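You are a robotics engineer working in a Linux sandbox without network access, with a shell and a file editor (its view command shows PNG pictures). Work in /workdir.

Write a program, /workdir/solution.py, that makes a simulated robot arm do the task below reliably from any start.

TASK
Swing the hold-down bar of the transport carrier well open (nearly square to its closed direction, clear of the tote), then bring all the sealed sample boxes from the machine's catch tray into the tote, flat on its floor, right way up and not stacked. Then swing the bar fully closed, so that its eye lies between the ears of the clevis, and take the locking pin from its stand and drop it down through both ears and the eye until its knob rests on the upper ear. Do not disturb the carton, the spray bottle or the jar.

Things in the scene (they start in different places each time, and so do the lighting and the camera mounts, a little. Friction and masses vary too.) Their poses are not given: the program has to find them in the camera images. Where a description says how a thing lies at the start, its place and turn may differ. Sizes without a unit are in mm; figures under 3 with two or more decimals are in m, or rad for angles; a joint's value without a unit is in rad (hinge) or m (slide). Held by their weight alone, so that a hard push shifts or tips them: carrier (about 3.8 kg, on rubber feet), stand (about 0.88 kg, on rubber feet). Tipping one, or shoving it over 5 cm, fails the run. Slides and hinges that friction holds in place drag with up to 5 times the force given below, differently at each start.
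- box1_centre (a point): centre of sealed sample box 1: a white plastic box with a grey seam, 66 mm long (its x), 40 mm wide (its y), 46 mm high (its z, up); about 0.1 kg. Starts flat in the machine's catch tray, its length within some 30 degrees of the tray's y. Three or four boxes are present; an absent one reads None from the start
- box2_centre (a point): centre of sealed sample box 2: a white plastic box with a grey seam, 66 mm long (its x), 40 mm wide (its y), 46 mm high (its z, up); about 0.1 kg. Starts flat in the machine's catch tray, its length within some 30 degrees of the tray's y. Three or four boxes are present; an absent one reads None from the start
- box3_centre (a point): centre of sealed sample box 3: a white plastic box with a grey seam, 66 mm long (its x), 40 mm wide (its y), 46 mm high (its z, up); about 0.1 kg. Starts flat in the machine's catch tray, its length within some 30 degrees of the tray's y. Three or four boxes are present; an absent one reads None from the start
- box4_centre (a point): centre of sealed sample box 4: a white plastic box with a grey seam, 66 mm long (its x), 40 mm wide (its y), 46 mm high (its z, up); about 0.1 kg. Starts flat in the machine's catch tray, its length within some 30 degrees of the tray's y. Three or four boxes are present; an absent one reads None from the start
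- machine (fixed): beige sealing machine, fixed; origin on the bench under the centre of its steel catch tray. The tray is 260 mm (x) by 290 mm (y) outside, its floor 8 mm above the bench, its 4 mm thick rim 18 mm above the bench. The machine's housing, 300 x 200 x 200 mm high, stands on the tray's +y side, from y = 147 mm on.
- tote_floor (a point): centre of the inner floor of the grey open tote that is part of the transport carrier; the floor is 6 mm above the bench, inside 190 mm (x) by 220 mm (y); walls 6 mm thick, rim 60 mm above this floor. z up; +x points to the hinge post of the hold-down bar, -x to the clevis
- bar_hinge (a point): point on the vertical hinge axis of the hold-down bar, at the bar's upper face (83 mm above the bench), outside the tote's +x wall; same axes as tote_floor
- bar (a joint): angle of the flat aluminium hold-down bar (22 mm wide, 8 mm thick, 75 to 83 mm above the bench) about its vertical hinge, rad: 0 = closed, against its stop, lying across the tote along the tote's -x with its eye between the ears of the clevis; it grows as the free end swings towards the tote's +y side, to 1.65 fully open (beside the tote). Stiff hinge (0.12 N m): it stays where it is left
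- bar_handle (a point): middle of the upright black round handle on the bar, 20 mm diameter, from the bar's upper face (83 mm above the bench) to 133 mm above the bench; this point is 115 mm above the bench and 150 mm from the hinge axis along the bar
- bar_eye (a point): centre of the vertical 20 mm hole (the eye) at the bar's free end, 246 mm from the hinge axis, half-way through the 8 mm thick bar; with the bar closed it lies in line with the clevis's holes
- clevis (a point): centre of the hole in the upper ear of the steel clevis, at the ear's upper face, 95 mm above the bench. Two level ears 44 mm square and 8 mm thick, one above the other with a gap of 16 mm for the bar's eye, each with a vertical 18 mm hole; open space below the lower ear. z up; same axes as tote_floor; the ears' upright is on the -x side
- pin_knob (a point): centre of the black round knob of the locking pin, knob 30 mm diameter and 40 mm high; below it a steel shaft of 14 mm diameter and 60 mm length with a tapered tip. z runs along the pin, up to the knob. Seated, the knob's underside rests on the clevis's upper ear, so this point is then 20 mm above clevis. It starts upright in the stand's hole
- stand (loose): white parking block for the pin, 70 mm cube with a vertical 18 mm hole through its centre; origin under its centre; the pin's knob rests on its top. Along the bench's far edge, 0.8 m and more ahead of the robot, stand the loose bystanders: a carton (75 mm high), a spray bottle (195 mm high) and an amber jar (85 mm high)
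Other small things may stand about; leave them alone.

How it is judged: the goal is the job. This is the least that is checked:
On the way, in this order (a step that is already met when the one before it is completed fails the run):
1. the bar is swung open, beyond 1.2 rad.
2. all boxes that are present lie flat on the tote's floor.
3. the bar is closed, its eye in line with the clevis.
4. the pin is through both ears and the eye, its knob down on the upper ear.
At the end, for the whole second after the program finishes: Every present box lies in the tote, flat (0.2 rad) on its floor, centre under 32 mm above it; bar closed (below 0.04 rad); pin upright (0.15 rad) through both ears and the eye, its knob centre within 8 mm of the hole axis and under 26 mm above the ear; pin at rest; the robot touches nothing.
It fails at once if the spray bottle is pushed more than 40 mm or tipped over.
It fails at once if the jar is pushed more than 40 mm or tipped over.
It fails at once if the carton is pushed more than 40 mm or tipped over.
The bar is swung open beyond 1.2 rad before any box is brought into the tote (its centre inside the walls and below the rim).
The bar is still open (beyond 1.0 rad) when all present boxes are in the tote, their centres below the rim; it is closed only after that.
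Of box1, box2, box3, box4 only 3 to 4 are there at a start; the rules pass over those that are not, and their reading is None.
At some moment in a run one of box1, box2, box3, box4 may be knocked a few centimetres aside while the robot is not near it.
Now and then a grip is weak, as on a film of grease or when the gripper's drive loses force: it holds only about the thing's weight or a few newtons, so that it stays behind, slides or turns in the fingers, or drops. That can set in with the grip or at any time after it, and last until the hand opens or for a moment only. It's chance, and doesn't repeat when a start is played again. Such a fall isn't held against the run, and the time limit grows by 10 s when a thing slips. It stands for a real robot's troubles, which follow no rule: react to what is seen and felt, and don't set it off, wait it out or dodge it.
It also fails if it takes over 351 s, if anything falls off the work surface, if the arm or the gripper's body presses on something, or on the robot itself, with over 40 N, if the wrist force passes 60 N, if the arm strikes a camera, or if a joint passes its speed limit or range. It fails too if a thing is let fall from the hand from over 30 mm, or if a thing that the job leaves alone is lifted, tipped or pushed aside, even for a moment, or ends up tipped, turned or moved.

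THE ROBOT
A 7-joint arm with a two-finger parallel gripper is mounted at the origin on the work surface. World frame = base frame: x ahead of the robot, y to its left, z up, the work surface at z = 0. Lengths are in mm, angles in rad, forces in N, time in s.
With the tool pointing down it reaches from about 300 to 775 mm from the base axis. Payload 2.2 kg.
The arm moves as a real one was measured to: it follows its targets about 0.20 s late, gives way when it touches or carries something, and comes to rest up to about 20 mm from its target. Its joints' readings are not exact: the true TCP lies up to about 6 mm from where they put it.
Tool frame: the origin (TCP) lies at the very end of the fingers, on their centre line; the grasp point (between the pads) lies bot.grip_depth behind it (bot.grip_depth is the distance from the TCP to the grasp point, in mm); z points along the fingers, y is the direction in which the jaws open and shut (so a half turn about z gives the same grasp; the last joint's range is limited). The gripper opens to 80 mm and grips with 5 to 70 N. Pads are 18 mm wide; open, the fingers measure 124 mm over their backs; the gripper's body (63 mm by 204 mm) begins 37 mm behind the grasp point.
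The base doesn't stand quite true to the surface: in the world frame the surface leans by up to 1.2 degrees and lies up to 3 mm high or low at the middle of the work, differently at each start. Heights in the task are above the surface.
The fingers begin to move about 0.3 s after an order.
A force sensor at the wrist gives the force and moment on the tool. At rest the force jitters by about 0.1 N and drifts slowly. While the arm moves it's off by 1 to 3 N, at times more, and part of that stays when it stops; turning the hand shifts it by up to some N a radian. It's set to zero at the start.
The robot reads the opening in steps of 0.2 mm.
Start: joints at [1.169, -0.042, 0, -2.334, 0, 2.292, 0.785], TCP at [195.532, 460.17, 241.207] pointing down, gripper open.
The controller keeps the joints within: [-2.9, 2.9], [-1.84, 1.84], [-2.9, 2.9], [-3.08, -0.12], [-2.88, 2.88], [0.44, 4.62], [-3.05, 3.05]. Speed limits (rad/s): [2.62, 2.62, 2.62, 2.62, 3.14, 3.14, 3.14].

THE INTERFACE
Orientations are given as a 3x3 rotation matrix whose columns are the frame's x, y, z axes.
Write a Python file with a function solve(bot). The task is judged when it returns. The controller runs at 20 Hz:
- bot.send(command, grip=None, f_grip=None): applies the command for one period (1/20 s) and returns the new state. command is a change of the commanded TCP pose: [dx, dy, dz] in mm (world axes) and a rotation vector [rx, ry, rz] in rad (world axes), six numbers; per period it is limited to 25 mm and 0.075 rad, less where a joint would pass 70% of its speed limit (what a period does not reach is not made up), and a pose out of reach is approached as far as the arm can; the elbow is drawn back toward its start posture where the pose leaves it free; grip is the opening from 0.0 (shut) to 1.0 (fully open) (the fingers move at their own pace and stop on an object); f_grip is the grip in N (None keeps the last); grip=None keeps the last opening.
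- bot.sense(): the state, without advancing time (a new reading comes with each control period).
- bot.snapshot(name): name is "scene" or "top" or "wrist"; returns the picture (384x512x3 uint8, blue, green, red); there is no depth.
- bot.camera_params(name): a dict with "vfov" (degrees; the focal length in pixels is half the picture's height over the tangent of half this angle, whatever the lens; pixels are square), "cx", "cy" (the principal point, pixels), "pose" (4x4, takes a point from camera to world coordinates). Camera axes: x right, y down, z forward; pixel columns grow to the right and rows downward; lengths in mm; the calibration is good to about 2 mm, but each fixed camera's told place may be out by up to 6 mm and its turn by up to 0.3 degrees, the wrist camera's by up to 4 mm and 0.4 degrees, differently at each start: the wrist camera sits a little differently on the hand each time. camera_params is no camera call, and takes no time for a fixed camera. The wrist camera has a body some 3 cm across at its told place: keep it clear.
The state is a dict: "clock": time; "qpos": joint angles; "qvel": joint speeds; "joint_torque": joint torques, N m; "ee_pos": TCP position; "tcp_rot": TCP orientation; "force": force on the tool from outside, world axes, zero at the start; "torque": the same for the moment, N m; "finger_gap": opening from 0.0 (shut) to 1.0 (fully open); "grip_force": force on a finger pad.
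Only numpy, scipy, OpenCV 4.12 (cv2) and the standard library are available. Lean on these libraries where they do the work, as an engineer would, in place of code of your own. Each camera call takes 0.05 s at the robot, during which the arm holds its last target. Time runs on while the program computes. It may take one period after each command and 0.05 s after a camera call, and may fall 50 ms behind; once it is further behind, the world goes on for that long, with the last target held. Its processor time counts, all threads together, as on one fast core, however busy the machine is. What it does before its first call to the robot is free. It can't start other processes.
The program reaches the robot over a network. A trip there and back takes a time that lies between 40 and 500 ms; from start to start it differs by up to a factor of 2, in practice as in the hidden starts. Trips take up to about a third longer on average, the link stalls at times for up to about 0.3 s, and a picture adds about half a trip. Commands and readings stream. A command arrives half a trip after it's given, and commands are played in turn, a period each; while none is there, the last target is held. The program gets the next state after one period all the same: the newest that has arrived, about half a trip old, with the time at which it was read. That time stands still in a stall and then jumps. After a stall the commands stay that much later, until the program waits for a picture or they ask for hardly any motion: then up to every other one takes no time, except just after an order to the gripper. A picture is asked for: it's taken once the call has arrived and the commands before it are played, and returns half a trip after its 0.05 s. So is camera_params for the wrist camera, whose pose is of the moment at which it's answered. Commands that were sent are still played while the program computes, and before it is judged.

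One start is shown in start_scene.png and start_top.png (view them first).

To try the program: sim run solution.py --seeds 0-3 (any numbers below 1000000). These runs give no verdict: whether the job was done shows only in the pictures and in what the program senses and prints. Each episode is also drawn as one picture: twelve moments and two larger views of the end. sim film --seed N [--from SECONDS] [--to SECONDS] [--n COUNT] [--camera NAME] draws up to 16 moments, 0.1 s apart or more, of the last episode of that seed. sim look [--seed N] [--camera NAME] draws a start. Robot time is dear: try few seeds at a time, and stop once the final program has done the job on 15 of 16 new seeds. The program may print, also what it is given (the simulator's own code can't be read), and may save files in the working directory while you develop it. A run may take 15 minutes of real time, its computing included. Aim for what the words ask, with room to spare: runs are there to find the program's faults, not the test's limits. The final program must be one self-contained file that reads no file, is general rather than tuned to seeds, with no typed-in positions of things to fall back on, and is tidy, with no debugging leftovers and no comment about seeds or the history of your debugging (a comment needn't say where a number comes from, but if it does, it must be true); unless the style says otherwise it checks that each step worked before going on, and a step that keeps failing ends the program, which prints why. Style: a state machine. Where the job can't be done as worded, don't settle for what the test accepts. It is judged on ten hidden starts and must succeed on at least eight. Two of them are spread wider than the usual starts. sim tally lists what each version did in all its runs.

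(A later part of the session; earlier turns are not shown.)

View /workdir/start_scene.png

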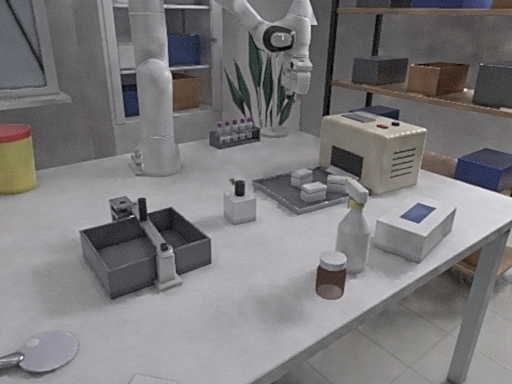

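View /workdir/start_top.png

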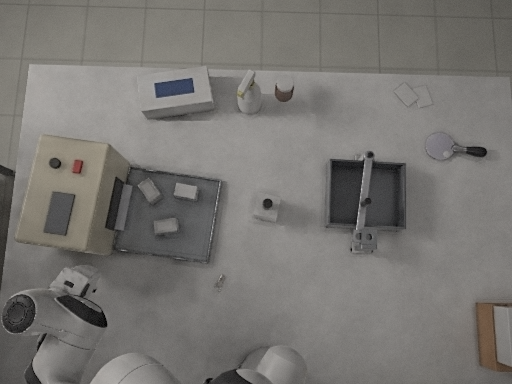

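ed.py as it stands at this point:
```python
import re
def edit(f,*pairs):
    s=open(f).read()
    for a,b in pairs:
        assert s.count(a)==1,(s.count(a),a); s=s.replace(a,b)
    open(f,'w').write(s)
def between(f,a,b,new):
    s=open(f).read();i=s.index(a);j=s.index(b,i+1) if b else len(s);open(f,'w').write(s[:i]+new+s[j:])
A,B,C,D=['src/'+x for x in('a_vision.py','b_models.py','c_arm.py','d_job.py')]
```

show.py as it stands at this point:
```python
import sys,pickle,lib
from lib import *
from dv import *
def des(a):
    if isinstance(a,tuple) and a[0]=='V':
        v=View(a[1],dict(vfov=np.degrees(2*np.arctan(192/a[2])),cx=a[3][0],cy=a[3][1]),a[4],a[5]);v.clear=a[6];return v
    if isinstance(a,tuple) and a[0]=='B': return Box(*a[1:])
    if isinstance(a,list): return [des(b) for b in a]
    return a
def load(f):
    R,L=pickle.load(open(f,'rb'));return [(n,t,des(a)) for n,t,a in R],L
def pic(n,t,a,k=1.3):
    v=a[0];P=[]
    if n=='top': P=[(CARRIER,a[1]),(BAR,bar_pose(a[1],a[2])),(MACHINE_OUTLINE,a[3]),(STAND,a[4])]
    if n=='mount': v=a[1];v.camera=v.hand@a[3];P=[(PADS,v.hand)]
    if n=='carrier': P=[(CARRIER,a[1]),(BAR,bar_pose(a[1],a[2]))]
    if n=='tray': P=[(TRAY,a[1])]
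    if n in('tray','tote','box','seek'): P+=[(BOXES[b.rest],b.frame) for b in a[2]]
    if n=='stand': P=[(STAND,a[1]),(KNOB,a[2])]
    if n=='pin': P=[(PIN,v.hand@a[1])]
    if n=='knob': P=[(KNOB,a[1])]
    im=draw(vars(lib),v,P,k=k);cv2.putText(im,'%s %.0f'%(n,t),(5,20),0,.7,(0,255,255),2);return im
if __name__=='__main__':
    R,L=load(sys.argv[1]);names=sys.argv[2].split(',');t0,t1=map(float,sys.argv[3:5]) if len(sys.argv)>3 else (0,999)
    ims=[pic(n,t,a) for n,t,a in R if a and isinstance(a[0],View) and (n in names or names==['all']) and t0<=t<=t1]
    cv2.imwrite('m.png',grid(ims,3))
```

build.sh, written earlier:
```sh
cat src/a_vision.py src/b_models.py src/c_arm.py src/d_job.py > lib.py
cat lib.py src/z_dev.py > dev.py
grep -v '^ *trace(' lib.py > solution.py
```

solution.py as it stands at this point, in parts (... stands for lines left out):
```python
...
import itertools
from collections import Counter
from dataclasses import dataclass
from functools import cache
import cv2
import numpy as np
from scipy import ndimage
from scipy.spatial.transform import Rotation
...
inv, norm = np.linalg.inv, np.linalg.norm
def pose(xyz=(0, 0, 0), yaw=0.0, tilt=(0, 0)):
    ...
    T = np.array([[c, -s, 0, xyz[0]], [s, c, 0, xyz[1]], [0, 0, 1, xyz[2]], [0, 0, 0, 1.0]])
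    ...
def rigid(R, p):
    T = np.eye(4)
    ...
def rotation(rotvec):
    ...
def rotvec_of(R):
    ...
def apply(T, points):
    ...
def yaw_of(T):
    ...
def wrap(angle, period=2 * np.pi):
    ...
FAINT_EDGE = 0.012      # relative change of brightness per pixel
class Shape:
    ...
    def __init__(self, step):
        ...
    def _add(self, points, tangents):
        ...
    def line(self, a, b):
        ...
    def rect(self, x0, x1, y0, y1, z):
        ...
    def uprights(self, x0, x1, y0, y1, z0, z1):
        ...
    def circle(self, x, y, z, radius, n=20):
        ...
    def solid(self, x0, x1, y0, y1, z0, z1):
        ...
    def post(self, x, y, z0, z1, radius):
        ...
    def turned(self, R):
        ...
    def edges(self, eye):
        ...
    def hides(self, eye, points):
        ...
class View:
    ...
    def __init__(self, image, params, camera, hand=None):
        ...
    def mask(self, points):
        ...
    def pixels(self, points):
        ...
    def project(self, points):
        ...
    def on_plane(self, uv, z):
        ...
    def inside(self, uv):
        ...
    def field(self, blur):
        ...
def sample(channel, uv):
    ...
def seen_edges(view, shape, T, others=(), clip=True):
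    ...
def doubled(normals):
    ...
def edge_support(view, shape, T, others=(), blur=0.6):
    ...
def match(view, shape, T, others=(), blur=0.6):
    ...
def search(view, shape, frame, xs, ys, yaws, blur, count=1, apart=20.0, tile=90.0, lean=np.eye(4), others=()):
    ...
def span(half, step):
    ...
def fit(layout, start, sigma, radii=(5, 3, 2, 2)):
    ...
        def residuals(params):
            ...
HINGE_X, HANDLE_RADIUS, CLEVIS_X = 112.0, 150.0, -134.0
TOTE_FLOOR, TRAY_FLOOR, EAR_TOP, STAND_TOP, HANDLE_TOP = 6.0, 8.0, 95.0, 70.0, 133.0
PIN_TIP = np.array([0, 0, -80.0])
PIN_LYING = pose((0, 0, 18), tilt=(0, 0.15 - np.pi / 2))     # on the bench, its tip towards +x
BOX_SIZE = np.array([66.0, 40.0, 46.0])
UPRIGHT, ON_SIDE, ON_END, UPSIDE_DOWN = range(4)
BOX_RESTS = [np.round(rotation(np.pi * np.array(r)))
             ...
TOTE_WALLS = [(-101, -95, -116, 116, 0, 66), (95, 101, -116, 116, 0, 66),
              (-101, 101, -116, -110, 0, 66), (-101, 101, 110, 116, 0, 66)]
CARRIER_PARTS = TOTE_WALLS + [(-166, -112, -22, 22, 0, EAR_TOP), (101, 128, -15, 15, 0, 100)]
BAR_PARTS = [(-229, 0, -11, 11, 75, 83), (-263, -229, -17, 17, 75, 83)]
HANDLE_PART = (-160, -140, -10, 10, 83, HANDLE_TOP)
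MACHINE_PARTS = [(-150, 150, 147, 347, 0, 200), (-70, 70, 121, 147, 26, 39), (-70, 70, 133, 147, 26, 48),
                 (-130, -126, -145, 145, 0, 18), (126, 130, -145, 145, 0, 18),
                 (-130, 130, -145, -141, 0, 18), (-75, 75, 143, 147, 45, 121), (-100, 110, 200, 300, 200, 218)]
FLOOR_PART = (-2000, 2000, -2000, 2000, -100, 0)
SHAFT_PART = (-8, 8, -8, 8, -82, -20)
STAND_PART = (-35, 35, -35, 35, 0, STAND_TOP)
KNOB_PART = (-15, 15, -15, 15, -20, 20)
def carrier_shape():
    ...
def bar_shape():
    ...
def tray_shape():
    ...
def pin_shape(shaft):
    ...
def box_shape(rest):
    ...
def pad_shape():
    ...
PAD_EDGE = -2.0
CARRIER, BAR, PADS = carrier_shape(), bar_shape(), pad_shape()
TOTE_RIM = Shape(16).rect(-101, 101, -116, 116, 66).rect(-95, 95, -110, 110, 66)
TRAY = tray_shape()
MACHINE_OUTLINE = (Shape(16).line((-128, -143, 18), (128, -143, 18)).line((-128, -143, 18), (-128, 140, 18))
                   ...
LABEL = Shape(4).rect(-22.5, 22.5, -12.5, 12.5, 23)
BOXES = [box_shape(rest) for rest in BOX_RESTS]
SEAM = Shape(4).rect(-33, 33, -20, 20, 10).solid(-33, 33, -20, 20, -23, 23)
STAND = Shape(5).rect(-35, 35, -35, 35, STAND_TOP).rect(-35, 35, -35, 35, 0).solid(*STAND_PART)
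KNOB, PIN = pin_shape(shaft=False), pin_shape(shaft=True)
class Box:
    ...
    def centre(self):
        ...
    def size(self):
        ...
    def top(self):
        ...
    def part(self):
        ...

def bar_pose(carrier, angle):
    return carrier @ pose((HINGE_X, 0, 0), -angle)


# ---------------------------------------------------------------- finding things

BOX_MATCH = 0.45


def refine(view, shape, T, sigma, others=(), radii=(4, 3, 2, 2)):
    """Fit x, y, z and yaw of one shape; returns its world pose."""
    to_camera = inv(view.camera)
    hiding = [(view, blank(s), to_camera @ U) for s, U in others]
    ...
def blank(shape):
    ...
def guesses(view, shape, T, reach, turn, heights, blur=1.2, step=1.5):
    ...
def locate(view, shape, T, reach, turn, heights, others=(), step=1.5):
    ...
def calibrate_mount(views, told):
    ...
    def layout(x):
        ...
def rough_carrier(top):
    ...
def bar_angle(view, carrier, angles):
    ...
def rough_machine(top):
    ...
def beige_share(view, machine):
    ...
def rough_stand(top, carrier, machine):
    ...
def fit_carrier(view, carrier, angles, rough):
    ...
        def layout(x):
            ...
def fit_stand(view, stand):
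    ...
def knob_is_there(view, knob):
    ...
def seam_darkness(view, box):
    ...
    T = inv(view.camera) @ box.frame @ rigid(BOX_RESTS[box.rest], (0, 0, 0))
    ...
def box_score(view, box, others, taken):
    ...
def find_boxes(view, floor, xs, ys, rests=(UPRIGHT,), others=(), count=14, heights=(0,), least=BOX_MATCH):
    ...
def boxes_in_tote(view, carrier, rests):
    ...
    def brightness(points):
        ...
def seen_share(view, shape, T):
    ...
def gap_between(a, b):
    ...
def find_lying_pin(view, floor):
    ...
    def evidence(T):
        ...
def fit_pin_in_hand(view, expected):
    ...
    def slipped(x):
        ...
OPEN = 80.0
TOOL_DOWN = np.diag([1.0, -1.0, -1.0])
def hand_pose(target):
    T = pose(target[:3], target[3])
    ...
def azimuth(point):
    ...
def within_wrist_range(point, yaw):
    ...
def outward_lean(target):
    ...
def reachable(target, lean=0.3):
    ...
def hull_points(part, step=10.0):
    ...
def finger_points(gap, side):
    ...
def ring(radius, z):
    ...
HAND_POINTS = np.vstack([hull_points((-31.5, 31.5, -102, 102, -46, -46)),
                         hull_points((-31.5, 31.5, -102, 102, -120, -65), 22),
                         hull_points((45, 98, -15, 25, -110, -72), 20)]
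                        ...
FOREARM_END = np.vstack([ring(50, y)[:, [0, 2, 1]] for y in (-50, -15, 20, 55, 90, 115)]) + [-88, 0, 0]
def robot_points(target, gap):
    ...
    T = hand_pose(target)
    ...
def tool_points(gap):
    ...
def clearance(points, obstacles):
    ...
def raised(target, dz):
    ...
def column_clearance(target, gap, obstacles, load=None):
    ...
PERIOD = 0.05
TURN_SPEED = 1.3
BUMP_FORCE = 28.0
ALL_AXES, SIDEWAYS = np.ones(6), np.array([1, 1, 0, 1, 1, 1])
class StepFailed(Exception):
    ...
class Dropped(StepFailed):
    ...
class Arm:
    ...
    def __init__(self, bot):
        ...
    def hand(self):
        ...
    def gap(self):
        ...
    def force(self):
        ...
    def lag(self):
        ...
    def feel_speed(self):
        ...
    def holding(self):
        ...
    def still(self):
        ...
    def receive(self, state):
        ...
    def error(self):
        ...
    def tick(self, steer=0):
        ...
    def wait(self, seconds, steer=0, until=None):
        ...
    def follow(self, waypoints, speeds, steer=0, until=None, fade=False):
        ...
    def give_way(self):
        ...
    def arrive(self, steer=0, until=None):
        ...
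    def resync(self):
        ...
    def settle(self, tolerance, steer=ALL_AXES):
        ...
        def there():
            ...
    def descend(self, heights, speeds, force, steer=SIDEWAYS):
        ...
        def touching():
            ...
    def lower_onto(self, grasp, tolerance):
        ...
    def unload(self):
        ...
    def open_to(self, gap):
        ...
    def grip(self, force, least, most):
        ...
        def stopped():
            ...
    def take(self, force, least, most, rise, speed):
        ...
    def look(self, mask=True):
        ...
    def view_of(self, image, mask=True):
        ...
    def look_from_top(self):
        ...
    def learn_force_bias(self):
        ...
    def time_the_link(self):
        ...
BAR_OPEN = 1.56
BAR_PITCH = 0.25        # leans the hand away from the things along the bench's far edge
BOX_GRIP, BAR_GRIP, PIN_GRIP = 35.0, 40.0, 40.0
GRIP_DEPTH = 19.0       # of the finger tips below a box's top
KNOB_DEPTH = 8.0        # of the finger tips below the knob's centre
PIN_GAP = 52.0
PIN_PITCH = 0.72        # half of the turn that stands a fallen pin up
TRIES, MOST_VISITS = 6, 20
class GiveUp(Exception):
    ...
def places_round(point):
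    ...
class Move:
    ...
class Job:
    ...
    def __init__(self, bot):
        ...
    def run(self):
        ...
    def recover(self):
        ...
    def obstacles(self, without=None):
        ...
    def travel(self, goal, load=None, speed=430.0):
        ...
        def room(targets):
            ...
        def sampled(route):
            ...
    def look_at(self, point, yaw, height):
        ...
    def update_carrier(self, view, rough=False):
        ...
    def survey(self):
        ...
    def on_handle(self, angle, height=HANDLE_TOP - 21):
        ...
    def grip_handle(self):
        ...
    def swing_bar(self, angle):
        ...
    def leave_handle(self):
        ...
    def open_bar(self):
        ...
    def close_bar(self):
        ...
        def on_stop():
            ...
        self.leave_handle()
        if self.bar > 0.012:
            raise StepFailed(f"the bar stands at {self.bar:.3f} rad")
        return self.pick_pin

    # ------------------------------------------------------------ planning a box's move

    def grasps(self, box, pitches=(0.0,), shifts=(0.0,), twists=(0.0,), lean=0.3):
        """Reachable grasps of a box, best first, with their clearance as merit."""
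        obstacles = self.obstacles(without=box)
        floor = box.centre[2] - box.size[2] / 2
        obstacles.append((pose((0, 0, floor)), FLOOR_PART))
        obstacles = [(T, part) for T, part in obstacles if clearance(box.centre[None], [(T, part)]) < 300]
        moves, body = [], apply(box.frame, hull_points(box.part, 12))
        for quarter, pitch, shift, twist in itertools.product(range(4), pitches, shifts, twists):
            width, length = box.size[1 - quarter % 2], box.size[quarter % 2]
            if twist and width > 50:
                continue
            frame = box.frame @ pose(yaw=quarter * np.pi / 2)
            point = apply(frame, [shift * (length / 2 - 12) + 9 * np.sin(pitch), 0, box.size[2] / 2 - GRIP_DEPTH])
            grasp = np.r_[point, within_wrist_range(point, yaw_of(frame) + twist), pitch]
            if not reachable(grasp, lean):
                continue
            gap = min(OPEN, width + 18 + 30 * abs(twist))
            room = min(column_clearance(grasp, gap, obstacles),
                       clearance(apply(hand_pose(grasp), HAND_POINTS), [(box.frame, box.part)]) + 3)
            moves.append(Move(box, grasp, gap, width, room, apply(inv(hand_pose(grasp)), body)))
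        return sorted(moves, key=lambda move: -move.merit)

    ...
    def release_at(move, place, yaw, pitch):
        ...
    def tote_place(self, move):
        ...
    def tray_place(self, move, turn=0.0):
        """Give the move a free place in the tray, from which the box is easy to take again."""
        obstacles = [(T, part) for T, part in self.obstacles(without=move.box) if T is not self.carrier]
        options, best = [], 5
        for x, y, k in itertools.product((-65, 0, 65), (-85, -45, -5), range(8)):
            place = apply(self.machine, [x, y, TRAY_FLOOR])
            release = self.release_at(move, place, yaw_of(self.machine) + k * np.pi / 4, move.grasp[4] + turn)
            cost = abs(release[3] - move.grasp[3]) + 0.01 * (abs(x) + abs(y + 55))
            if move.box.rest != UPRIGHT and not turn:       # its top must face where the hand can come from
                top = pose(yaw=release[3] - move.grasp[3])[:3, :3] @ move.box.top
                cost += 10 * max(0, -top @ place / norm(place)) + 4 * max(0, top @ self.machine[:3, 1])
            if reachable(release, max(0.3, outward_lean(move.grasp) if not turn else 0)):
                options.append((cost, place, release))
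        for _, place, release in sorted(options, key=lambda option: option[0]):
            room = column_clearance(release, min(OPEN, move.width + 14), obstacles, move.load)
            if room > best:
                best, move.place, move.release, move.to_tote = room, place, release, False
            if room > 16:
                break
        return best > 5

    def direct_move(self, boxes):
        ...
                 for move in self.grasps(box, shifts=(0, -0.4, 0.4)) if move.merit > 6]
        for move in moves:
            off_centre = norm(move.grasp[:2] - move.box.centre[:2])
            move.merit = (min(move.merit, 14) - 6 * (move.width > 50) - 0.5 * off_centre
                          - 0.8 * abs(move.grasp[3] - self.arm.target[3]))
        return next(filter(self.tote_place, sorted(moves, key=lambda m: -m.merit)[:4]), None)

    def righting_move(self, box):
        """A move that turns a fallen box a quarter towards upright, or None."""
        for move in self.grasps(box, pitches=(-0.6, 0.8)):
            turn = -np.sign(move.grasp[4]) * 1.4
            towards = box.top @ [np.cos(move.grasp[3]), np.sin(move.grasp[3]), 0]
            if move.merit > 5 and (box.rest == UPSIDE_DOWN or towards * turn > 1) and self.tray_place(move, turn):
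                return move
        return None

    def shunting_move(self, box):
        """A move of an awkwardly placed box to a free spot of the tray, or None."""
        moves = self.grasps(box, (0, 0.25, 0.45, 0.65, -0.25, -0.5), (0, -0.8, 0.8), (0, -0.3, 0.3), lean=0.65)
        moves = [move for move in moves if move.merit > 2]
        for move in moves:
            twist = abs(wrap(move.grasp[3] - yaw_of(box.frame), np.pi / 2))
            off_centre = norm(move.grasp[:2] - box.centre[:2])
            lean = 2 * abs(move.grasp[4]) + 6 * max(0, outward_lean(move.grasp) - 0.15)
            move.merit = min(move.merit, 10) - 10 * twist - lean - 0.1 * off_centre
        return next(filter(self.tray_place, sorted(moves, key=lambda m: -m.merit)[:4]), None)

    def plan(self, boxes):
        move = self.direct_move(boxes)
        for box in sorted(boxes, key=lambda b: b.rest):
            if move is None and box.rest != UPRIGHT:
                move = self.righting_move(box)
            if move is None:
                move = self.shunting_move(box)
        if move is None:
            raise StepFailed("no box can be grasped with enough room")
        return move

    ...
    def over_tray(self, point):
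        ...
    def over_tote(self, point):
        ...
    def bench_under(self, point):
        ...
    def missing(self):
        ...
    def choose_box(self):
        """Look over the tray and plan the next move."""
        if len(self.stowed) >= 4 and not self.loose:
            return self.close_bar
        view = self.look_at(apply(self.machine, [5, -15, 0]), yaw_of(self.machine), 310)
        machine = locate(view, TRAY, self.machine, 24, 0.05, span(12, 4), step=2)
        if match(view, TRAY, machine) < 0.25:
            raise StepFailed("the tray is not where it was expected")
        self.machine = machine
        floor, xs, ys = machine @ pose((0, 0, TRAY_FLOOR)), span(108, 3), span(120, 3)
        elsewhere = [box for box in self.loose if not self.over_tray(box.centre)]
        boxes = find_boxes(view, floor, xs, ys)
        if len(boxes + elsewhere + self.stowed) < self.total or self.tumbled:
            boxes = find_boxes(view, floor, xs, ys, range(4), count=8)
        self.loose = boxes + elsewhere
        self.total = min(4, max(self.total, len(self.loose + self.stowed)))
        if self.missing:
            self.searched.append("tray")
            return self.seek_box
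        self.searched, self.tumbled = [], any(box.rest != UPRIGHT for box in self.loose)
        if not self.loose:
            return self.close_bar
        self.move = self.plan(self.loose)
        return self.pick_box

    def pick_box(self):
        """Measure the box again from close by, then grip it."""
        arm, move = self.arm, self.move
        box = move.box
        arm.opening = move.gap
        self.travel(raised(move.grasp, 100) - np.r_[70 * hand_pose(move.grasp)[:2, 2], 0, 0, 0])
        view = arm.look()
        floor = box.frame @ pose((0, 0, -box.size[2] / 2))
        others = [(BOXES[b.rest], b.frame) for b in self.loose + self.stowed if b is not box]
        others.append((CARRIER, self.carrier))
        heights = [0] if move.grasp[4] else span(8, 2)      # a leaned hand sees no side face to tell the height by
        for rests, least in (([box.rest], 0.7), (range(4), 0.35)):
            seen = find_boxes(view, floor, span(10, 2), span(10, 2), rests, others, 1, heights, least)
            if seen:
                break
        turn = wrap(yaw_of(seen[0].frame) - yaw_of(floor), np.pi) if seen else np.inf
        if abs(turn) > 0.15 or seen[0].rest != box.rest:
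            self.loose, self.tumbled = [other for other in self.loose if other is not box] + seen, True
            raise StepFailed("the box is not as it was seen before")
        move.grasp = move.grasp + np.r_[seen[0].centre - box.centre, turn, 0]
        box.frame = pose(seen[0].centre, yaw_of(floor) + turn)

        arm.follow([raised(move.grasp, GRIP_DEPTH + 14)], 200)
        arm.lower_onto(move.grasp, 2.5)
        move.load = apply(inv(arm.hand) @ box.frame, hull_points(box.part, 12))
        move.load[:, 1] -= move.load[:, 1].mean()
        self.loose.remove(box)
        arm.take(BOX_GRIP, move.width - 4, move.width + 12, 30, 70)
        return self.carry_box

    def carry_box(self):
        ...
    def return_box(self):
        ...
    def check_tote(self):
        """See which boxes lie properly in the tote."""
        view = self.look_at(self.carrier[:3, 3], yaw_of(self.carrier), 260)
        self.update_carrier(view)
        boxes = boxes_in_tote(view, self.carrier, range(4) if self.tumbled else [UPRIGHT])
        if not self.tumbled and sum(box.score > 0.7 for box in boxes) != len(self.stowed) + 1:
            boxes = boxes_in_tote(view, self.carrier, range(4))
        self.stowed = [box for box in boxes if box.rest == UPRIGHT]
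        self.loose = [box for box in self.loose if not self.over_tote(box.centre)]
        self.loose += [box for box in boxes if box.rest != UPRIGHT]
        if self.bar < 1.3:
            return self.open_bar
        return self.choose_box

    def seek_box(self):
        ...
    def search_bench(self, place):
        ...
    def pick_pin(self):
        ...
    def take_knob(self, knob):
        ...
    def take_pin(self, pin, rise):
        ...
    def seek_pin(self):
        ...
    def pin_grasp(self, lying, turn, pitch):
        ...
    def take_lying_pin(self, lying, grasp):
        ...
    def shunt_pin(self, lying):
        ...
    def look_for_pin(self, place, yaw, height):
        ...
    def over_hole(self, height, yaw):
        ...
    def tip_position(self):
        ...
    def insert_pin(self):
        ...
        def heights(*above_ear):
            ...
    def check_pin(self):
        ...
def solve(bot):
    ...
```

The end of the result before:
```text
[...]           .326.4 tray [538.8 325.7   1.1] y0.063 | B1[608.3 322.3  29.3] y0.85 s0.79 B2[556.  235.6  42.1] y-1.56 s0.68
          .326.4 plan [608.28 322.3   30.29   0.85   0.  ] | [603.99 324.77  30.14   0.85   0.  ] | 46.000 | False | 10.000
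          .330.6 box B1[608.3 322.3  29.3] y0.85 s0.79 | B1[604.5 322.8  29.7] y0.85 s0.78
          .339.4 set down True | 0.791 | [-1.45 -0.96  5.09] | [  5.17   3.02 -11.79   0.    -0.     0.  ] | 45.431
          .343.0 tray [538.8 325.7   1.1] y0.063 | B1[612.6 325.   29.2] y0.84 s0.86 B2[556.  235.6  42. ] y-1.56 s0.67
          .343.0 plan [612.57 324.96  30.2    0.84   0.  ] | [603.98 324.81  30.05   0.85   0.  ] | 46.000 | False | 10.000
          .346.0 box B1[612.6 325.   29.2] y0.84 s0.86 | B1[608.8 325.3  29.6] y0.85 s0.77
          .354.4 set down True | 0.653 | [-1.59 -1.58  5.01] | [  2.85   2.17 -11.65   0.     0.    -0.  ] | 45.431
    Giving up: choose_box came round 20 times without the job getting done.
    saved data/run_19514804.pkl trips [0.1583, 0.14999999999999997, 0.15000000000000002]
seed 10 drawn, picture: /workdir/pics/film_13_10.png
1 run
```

```bash
cd /workdir && cat > e13.py <<'E'
from ed import *
edit(D,('''    def grasps(self, box, pitches=(0.0,), shifts=(0.0,), twists=(0.0,), lean=0.3):
        """Reachable grasps of a box, best first, with their clearance as merit."""
        obstacles = self.obstacles(without=box)
''','''    def grasps(self, box, pitches=(0.0,), shifts=(0.0,), twists=(0.0,), lean=0.3, without=None):
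        """Reachable grasps of a box, best first, with their clearance as merit."""
        obstacles = self.obstacles(without or box)
'''),
('''            if move.box.rest != UPRIGHT and not turn:       # its top must face where the hand can come from
                top = pose(yaw=release[3] - move.grasp[3])[:3, :3] @ move.box.top
                cost += 10 * max(0, -top @ place / norm(place)) + 4 * max(0, top @ self.machine[:3, 1])
''',''),
('''            if room > best:
                best, move.place, move.release, move.to_tote = room, place, release, False
            if room > 16:
                break
''','''            box = move.box
            moved = Box(pose(place + [0, 0, box.size[2] / 2], yaw_of(box.frame) + release[3] - move.grasp[3]), box.rest)
            if room > best and (turn or box.rest == UPRIGHT or self.righting_grasps(moved, 9, box)):
                best, move.place, move.release, move.to_tote = room, place, release, False
                if room > 16:
                    break
'''),
("itertools.product((-65, 0, 65), (-85, -45, -5), range(8))","itertools.product((-70, 0, 70), (-88, -45, -5), range(8))"))
s=open(D).read();i=s.index('    def righting_move');j=s.index('    def shunting_move')
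s=s[:i]+'''    def righting_grasps(self, box, room, without=None):
        """Grasps of a fallen box with the hand leaned over to the side that the box's top faces."""
        return [move for move in self.grasps(box, pitches=(-0.6, 0.8), without=without) if move.merit > room
                and (box.rest == UPSIDE_DOWN or box.top @ hand_pose(move.grasp)[:3, 2] < -0.3)]

    def righting_move(self, box):
        """A move that turns a fallen box a quarter towards upright, or None."""
        moves = [] if box.rest == UPRIGHT else self.righting_grasps(box, 4)
        return next((move for move in moves if self.tray_place(move, -1.4 * np.sign(move.grasp[4]))), None)

'''+s[j:]
i=s.index('        move = self.direct_move(boxes)\n');j=s.index('        if move is None:\n            raise StepFailed("no box')
s=s[:i]+'''        """The first move that is possible: into the tote, setting upright, or getting clear."""
        boxes = sorted(boxes, key=lambda box: box.rest)
        others = itertools.chain(map(self.righting_move, boxes), map(self.shunting_move, boxes))
        move = self.direct_move(boxes) or next(filter(None, others), None)
'''+s[j:]
open(D,'w').write(s)
edit(D,('''        if len(boxes + elsewhere + self.stowed) < self.total or self.tumbled:
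            boxes = find_boxes(view, floor, xs, ys, range(4), count=8)''','''        doubtful = any(box.score < SURE_MATCH for box in boxes)
        if self.tumbled or doubtful or len(boxes + elsewhere + self.stowed) < self.total:
            boxes = find_boxes(view, floor, xs, ys, range(4))'''),
("(([box.rest], 0.7), (range(4), 0.35))","(([box.rest], SURE_MATCH), (range(4), 0.35))"),
("sum(box.score > 0.7 for box in boxes)","sum(box.score > SURE_MATCH for box in boxes)"))
edit(B,("BOX_MATCH = 0.45","BOX_MATCH, SURE_MATCH = 0.45, 0.7"))
E
python e13.py; sh build.sh; cat > t12.py <<'E'
from show import *
import time
R,L=load('data/run_19514804.pkl')
j=Job.__new__(Job);lib.trace=lambda *a:None
class A: target=np.zeros(5)
j.arm=A;j.stowed=[];j.bar=1.56;j.knob=None
for n,t,a in R:
    if n=='top': j.stand=a[4]
    if n=='carrier': j.carrier=a[1]
    if n=='tray' and 90<t<115:
        j.machine=a[1];j.loose=a[2]
        for k in range(8):
            if not j.loose: break
            t0=time.time();m=j.plan(j.loose);b=m.box
            print(t,b.rest,np.round(m.grasp,2),np.round(m.release,2),m.to_tote,round(time.time()-t0,2))
            j.loose=[x for x in j.loose if x is not b]
            if m.to_tote: continue
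            r=0 if abs(m.release[4]-m.grasp[4])>1 else b.rest
            nb=Box(pose(),r);nb.frame=pose(m.place+[0,0,nb.size[2]/2],yaw_of(b.frame)+m.release[3]-m.grasp[3]);j.loose.append(nb)
# random single fallen boxes
rng=np.random.default_rng(0);ok=0;ns=[]
for i in range(30):
    b=Box(pose(),rng.integers(1,3));b.frame=j.machine@pose((rng.uniform(-85,85),rng.uniform(-100,60),8+b.size[2]/2),rng.uniform(0,6.28));j.loose=[b]
    try:
        m=j.plan(j.loose);ns.append('R' if abs(m.release[4]-m.grasp[4])>1 else 'S')
    except StepFailed: ns.append('X')
print(''.join(ns))
E
python t12.py
```

```text
93.5167 2 [556.81 235.13  55.93   3.16   0.  ] [545.59 237.41  56.     3.21   0.  ] False 0.85
93.5167 1 [614.99 287.96  30.13   2.44   0.8 ] [471.36 277.12  28.87   2.42  -0.6 ] False 0.04
93.5167 0 [472.93 275.75  36.    -0.72   0.  ] [ 620.46 -196.34   33.19    0.11    0.  ] True 0.02
93.5167 2 [545.17 243.85  56.     1.64   0.8 ] [544.62 252.27  33.29   1.64  -0.6 ] False 0.01
93.5167 0 [545.59 237.41  36.     1.64   0.  ] [ 620.91 -200.31   33.2     0.11    0.  ] True 0.02
111.9917 1 [600.16 311.06  29.96   0.85   0.  ] [550.37 333.4   29.8    3.99   0.  ] False 0.67
111.9917 1 [540.95 319.31  29.8   -0.72   0.25] [540.95 319.31  29.8   -0.72   0.25] False 0.17
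111.9917 1 [540.95 319.31  29.8   -0.72   0.25] [540.95 319.31  29.8   -0.72   0.25] False 0.19
111.9917 1 [540.95 319.31  29.8   -0.72   0.25] [540.95 319.31  29.8   -0.72   0.25] False 0.15
111.9917 1 [540.95 319.31  29.8   -0.72   0.25] [540.95 319.31  29.8   -0.72   0.25] False 0.14
111.9917 1 [540.95 319.31  29.8   -0.72   0.25] [540.95 319.31  29.8   -0.72   0.25] False 0.15
111.9917 1 [540.95 319.31  29.8   -0.72   0.25] [540.95 319.31  29.8   -0.72   0.25] False 0.18
111.9917 1 [540.95 319.31  29.8   -0.72   0.25] [540.95 319.31  29.8   -0.72   0.25] False 0.17
RSRSSRRSSSSRRRSRSRSSSSSRSSRSSS
```

```bash
cd /workdir && cat >> t12.py <<'E'
for n,t,a in R:
    if n=='tray' and 100<t<115:
        j.machine=a[1];j.loose=list(a[2]);b=j.loose[0]
        b.frame=pose((547,326,29),3.99)
        for m in j.righting_grasps(b,-50):
            print(m.grasp,m.merit,j.tray_place(m,-1.4*np.sign(m.grasp[4])))
            ob=[(T, part) for T, part in j.obstacles(without=m.box) if T is not j.carrier]
            for x, y, k in itertools.product((-70, 0, 70), (-88, -45, -5), range(8)):
                place = apply(j.machine, [x, y, TRAY_FLOOR])
                r = j.release_at(m, place, yaw_of(j.machine) + k * np.pi / 4, m.grasp[4] -1.4*np.sign(m.grasp[4]))
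                if reachable(r): print((x,y,k,round(column_clearance(r,60,ob,m.load))),end=' ')
E
python t12.py | tail -4
```

```text
111.9917 1 [540.95 319.31  29.8   -0.72   0.25] [540.95 319.31  29.8   -0.72   0.25] False 0.14
RSRSSRRSSSSRRRSRSRSSSSSRSSRSSS
[550.812 322.64   30.      2.419  -0.6  ] 8.476059108805714 False
(-70, -88, 3, -17) (-70, -88, 4, -9) (-70, -45, 3, -9) (-70, -45, 4, -9) (-70, -5, 3, 4) (-70, -5, 4, -9) (0, -88, 2, -20) (0, -88, 3, -17) (0, -88, 4, -17) (0, -45, 3, -18) (0, -45, 4, -18) (0, -5, 3, -16) (70, -88, 2, -10) (70, -88, 3, -1) (70, -45, 2, -16) (70, -45, 3, 3) (70, -5, 3, -9)
```

```bash
cd /workdir && cat > e14.py <<'E'
from ed import *
edit(D,('''        boxes = sorted(boxes, key=lambda box: box.rest)
''','''        def just_moved(box):
            return self.move is not None and norm(box.centre[:2] - self.move.place[:2]) < 25

        boxes = sorted(boxes, key=lambda box: (just_moved(box), box.rest))
'''))
E
python e14.py; sh build.sh; sed -i 's/j.knob=None/j.knob=j.move=None/; s/m=j.plan(j.loose);b=m.box/j.move=m=j.plan(j.loose);b=m.box/' t12.py; python t12.py | head -14;  cat lib.py src/x_boxes.py src/z_dev.py > devb.py; cat lib.py src/x_pin.py src/z_dev.py > devp.py; (sim run devb.py --seeds 10 > out.txt; grep -v ' carrier \| s  [cp]' out.txt | cut -c1-220)
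```

```text
93.5167 2 [556.81 235.13  55.93   3.16   0.  ] [545.59 237.41  56.     3.21   0.  ] False 0.75
93.5167 1 [614.99 287.96  30.13   2.44   0.8 ] [471.36 277.12  28.87   2.42  -0.6 ] False 0.04
93.5167 0 [472.93 275.75  36.    -0.72   0.  ] [ 620.46 -196.34   33.19    0.11    0.  ] True 0.02
93.5167 2 [545.17 243.85  56.     1.64   0.8 ] [544.62 252.27  33.29   1.64  -0.6 ] False 0.01
93.5167 0 [545.59 237.41  36.     1.64   0.  ] [ 620.91 -200.31   33.2     0.11    0.  ] True 0.02
111.9917 1 [600.16 311.06  29.96   0.85   0.  ] [550.37 333.4   29.8    3.99   0.  ] False 0.56
111.9917 2 [555.82 235.37  55.69   1.59   0.  ] [544.61 237.95  55.8    1.64   0.  ] False 0.21
111.9917 1 [543.1  317.43  29.8    2.42  -0.6 ] [613.09 284.14  30.03   2.42   0.8 ] False 0.02
111.9917 0 [611.7  285.37  35.8    0.85   0.  ] [ 620.91 -200.31   33.2     0.11    0.  ] True 0.02
111.9917 2 [544.2  244.4   55.8    1.64   0.8 ] [543.66 252.82  33.1    1.64  -0.6 ] False 0.01
111.9917 0 [544.61 237.95  35.8    1.64   0.  ] [ 620.91 -200.31   33.2     0.11    0.  ] True 0.02
RSRSSRRSSSSRRRSRSRSSSSSRSSRSSS
[550.812 322.64   30.      2.419  -0.6  ] 8.476059108805714 False
(-70, -88, 3, -17) (-70, -88, 4, -9) (-70, -45, 3, -9) (-70, -45, 4, -9) (-70, -5, 3, 4) (-70, -5, 4, -9) (0, -88, 2, -20) (0, -88, 3, -17) (0, -88, 4, -17) (0, -45, 3, -18) (0, -45, 4, -18) (0, -5, 3, -16) (70, -88, 2, -10) (70, -88, 3, -1) (70, -45, 2, -16) (70, -45, 3, 3) (70, -5, 3, -9) seed 10: stopped at 361.01 s: out of time (361.01 s, 36.19 s of it while the program computed)
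  peaks (forces smoothed over 0.04 s; joint_speed as a share of its limit): {'wrist_N': 9.2, 'joint_speed': 0.48}
  printed:
       0.1 s  survey
          .1.7 top [ 566.6 -156.8   -3.1] y0.102 | 0.300 | [527.8 329.9   4.3] y0.051 | [449.1  84.5   0. ] y0.500
          .6.4 mount [ 77.6   7.5 -92.3] y1.571 | [ 81.6   9.4 -92.5] y1.571
       6.4 s  open_bar
          .21.1 tray [539.3 324.7   3.9] y0.062 | B0[587.1 280.9  35. ] y1.37 s0.98 B0[497.3 255.2  34.9] y1.88 s0.88 B0[515.1 370.4  34.9] y1.24 s0.86
          .21.1 plan [497.31 255.21  38.89  -1.26   0.  ] | [ 623.71 -197.57   34.38    0.12    0.  ] | 40.000 | True | 12.949
    TEST lay over 66.0
          .24.0 box B0[587.1 280.9  35. ] y1.37 s0.98 | B0[583.3 279.3  34.6] y-1.78 s0.84
          .37.2 set down True | 2.883 | [-1.32 -1.23  4.36] | [  0.38  -0.52 -13.62  -0.01  -0.01  -0.  ] | 65.396
          .44.2 tray [539.  325.7   1.2] y0.065 | B0[496.  254.9  32.2] y1.88 s0.89 B1[624.  284.7  29.3] y0.87 s0.85 B0[513.6 370.7  32.2] y1.24 s0.84
          .44.2 plan [495.99 254.86  36.25  -1.26   0.  ] | [ 623.71 -197.57   34.38    0.12    0.  ] | 40.000 | True | 12.940
    TEST lay over 40.0
          .49.5 box B0[496.  254.9  32.2] y1.88 s0.89 | B0[491.2 257.   32.5] y1.89 s0.80
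          .64.3 set down True | 4.040 | [-1.48 -1.35  5.51] | [ -0.24   1.36 -14.98   0.01   0.    -0.01] | 39.523
          .70.0 tray [539.3 326.1   1.1] y0.066 | B0[513.7 371.   32.2] y1.24 s0.90 B1[624.1 285.   29.3] y0.87 s0.85 B2[556.5 231.6  42. ] y-1.56 s0.67
          .70.0 plan [510.98 363.02  36.18   1.24   0.  ] | [ 615.38 -198.6    34.38    0.12    0.  ] | 40.000 | True | 2.893
          .73.9 box B0[513.7 371.   32.2] y1.24 s0.90 | B0[512.3 371.4  36.3] y1.24 s0.82
          .86.2 set down True | -0.687 | [-1.12  0.9   4.97] | [ -1.61   0.53 -10.31   0.     0.     0.  ] | 39.523
          .89.3 tote [ 571.  -160.7    0.5] y0.113 | B0[ 626.3 -201.3   29. ] y0.14 s0.94
          .92.8 tray [539.9 325.3   0.9] y0.066 | B1[624.6 284.1  29.1] y0.87 s0.86 B2[557.1 231.   41.8] y-1.56 s0.69
          .92.8 plan [557.08 230.96  55.84   0.01   0.  ] | [545.68 237.5   55.94   0.07   0.  ] | 46.000 | False | 10.000
          .97.0 box B2[557.1 231.   41.8] y-1.56 s0.69 | B2[553.7 233.9  43.9] y-1.52 s0.77
          .104.8 set down True | 2.789 | [-1.07 -0.31  3.99] | [  2.39   0.42 -13.09  -0.     0.     0.  ] | 45.431
          .107.9 tray [539.1 326.    0.8] y0.066 | B1[624.  284.7  29. ] y0.87 s0.84 B2[545.3 233.7  41.7] y-1.55 s0.66
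          .107.9 plan [619.   288.82  29.99   2.45   0.8 ] | [470.69 277.82  28.71   2.42  -0.6 ] | 66.000 | False | 6.976
          .115.4 box B1[624.  284.7  29. ] y0.87 s0.84 | B1[619.8 282.2  28.8] y0.87 s0.76
          .127.2 set down True | 5.987 | [-0.98 -1.03  4.01] | [ -1.73  -0.68 -14.51   0.     0.01   0.  ] | 65.396
          .134.3 tray [538.7 325.7   0.7] y0.066 | B0[479.9 282.6  31.6] y0.87 s0.77 B2[544.9 233.5  41.5] y-1.54 s0.70
          .134.3 plan [479.9  282.61  35.6   -0.7    0.  ] | [ 521.74 -125.05   33.94    0.11    0.  ] | 66.000 | True | 7.385
          .137.7 box B0[479.9 282.6  31.6] y0.87 s0.77 | B0[477.8 286.1  33.7] y0.86 s0.84
          .148.0 set down True | -0.891 | [-1.67  0.34  4.49] | [ -0.99   0.09 -10.11  -0.     0.    -0.  ] | 65.396
          .151.1 tote [ 571.1 -160.7    0.7] y0.114 | B0[ 626.3 -201.1   29.2] y0.13 s0.94 B0[ 522.9 -130.4   30. ] y1.66 s0.87
          .154.6 tray [539.8 325.4   0.8] y0.066 | B2[545.8 233.2  41.7] y-1.55 s0.68
          .154.6 plan [545.82 233.17  55.69   0.02   0.  ] | [545.54 237.55  55.81   0.07   0.  ] | 46.000 | False | 10.000
          .158.0 box B2[545.8 233.2  41.7] y-1.55 s0.68 | B2[542.3 236.1  43.9] y-1.50 s0.77
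          .166.1 set down True | 3.070 | [-1.23 -0.37  5.2 ] | [  4.47   1.82 -13.81  -0.    -0.    -0.  ] | 45.431
          .169.2 tray [539.1 326.    0.8] y0.066 | B2[543.7 232.6  41.7] y-1.55 s0.67
          .169.2 plan [543.69 232.63  55.68   0.02   0.  ] | [544.93 238.18  55.82   0.07   0.  ] | 46.000 | False | 10.000
          .172.6 box B2[543.7 232.6  41.7] y-1.55 s0.67 | B2[541.1 235.2  43.9] y-1.51 s0.76
          .180.5 set down True | 2.868 | [-1.22 -0.85  4.81] | [  2.94   1.36 -13.61  -0.    -0.01   0.  ] | 45.431
          .183.6 tray [539.  325.9   0.9] y0.065 | B2[545.2 234.2  41.8] y-1.55 s0.67
          .183.6 plan [545.23 234.19  55.78   0.02   0.  ] | [544.67 238.12  55.94   0.07   0.  ] | 46.000 | False | 10.000
          .187.4 box B2[545.2 234.2  41.8] y-1.55 s0.67 | B2[542.5 236.5  43.9] y-1.50 s0.77
          .195.6 set down True | 2.820 | [-1.32 -0.9   4.09] | [  5.98   2.51 -12.38   0.    -0.     0.  ] | 45.431
          .198.6 tray [539.  325.9   1. ] y0.066 | B2[542.6 233.3  41.9] y-1.55 s0.68
          .198.6 plan [542.61 233.3   55.89   0.02   0.  ] | [544.77 238.08  55.99   0.07   0.  ] | 46.000 | False | 10.000
          .201.6 box B2[542.6 233.3  41.9] y-1.55 s0.68 | B2[539.  235.5  42.3] y-1.51 s0.74
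          .209.7 set down True | 0.696 | [-1.25 -0.81  5.03] | [  2.27   1.1  -11.69   0.    -0.    -0.  ] | 45.431
          .212.8 tray [539.  325.9   0.9] y0.065 | B2[546.2 234.1  41.8] y-1.54 s0.67
          .212.8 plan [546.22 234.08  55.78   0.03   0.  ] | [544.67 238.1   55.92   0.06   0.  ] | 46.000 | False | 10.000
          .216.4 box B2[546.2 234.1  41.8] y-1.54 s0.67 | B2[543.4 236.4  44. ] y-1.50 s0.78
          .224.6 set down True | 3.087 | [-1.39 -0.71  4.88] | [  5.61   2.32 -13.83   0.    -0.     0.  ] | 45.431
          .227.6 tray [538.9 325.9   0.9] y0.065 | B2[544.3 234.3  41.9] y-1.55 s0.68
          .227.6 plan [544.33 234.27  55.87   0.03   0.  ] | [544.62 238.09  55.95   0.06   0.  ] | 46.000 | False | 10.000
          .230.7 box B2[544.3 234.3  41.9] y-1.55 s0.68 | B2[541.5 236.4  44. ] y-1.50 s0.76
          .238.7 set down True | 3.136 | [-1.15 -0.46  4.91] | [  4.05   2.09 -13.88   0.    -0.    -0.  ] | 45.431
          .241.7 tray [539.1 325.9   1. ] y0.066 | B2[543.5 233.4  41.9] y-1.54 s0.68
          .241.7 plan [543.49 233.38  55.9    0.03   0.  ] | [544.82 238.08  55.99   0.07   0.  ] | 46.000 | False | 10.000
          .245.6 box B2[543.5 233.4  41.9] y-1.54 s0.68 | B2[540.6 235.6  44. ] y-1.50 s0.76
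          .253.8 set down True | 2.876 | [-1.33 -1.12  5.54] | [  4.06   1.78 -13.88   0.01  -0.01   0.  ] | 45.431
          .257.2 tray [538.9 325.9   0.9] y0.065 | B2[545.9 234.6  41.8] y-1.55 s0.68
          .257.2 plan [545.87 234.58  55.83   0.02   0.  ] | [544.61 238.12  55.92   0.06   0.  ] | 46.000 | False | 10.000
          .261.2 box B2[545.9 234.6  41.8] y-1.55 s0.68 | B2[542.9 236.8  44. ] y-1.51 s0.77
          .269.5 set down True | 2.819 | [-1.05 -0.6   4.52] | [  6.3    2.78 -13.76   0.    -0.    -0.  ] | 45.431
          .272.8 tray [539.  325.9   0.9] y0.066 | B2[544.2 233.8  41.7] y-1.55 s0.67
          .272.8 plan [544.18 233.81  55.74   0.02   0.  ] | [544.82 238.14  55.88   0.07   0.  ] | 46.000 | False | 10.000
          .276.2 box B2[544.2 233.8  41.7] y-1.55 s0.67 | B2[541.3 236.1  43.9] y-1.50 s0.78
          .284.1 set down True | 2.762 | [-0.85 -0.43  4.71] | [  3.15   1.57 -13.5    0.    -0.    -0.  ] | 45.431
          .287.2 tray [539.  325.9   0.9] y0.065 | B2[544.9 234.   41.7] y-1.54 s0.67
          .287.2 plan [544.94 233.99  55.75   0.03   0.  ] | [544.75 238.13  55.88   0.07   0.  ] | 46.000 | False | 10.000
          .290.3 box B2[544.9 234.   41.7] y-1.54 s0.67 | B2[542.1 236.1  43.9] y-1.50 s0.77
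          .298.6 set down True | 2.287 | [-0.8  -0.78  4.42] | [  3.93   1.6  -13.03   0.    -0.     0.  ] | 45.431
          .301.7 tray [539.1 325.9   1. ] y0.066 | B2[544.1 233.8  41.8] y-1.55 s0.67
          .301.7 plan [544.08 233.85  55.83   0.02   0.  ] | [544.87 238.13  55.97   0.07   0.  ] | 46.000 | False | 10.000
          .305.0 box B2[544.1 233.8  41.8] y-1.55 s0.67 | B2[541.3 236.2  43.9] y-1.51 s0.76
          .313.1 set down True | 2.598 | [-1.   -0.69  4.54] | [  3.5    1.7  -13.34   0.    -0.01  -0.  ] | 45.431
          .316.2 tray [539.  325.9   0.9] y0.065 | B2[545.3 234.   41.8] y-1.54 s0.68
          .316.2 plan [545.08 240.5   55.81   1.6    0.8 ] | [543.7  252.96  33.24   1.64  -0.6 ] | 40.000 | False | 14.875
          .322.4 box B2[545.3 234.   41.8] y-1.54 s0.68 | B2[539.3 234.9  41.8] y-1.51 s0.55
          .333.4 set down True | 1.902 | [-0.23 -0.74  4.03] | [  0.09   2.35 -10.42   0.02  -0.     0.  ] | 39.523
          .339.5 tray [538.6 325.6   0.8] y0.064 | B0[550.5 240.1  31.8] y1.60 s0.76
          .339.5 plan [550.5  240.09  35.79   1.6    0.  ] | [ 610.34 -106.85   32.98    0.11    0.  ] | 40.000 | True | 12.774
          .343.6 box B0[550.5 240.1  31.8] y1.60 s0.76 | B0[548.2 241.4  33.9] y1.59 s0.97
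          .355.0 set down True | 0.263 | [-1.1   0.3   3.89] | [ -1.67   0.47 -11.2    0.     0.     0.  ] | 39.523
          .358.2 tote [ 571.1 -160.5    0.6] y0.114 | B0[ 626.3 -200.8   29.2] y0.13 s0.95 B0[ 613.8 -110.2   28.8] y0.10 s0.91 B0[ 522.8 -130.    29.8] y1.65 s0.85
seed 10 drawn, picture: /workdir/pics/film_14_10.png
1 run
```

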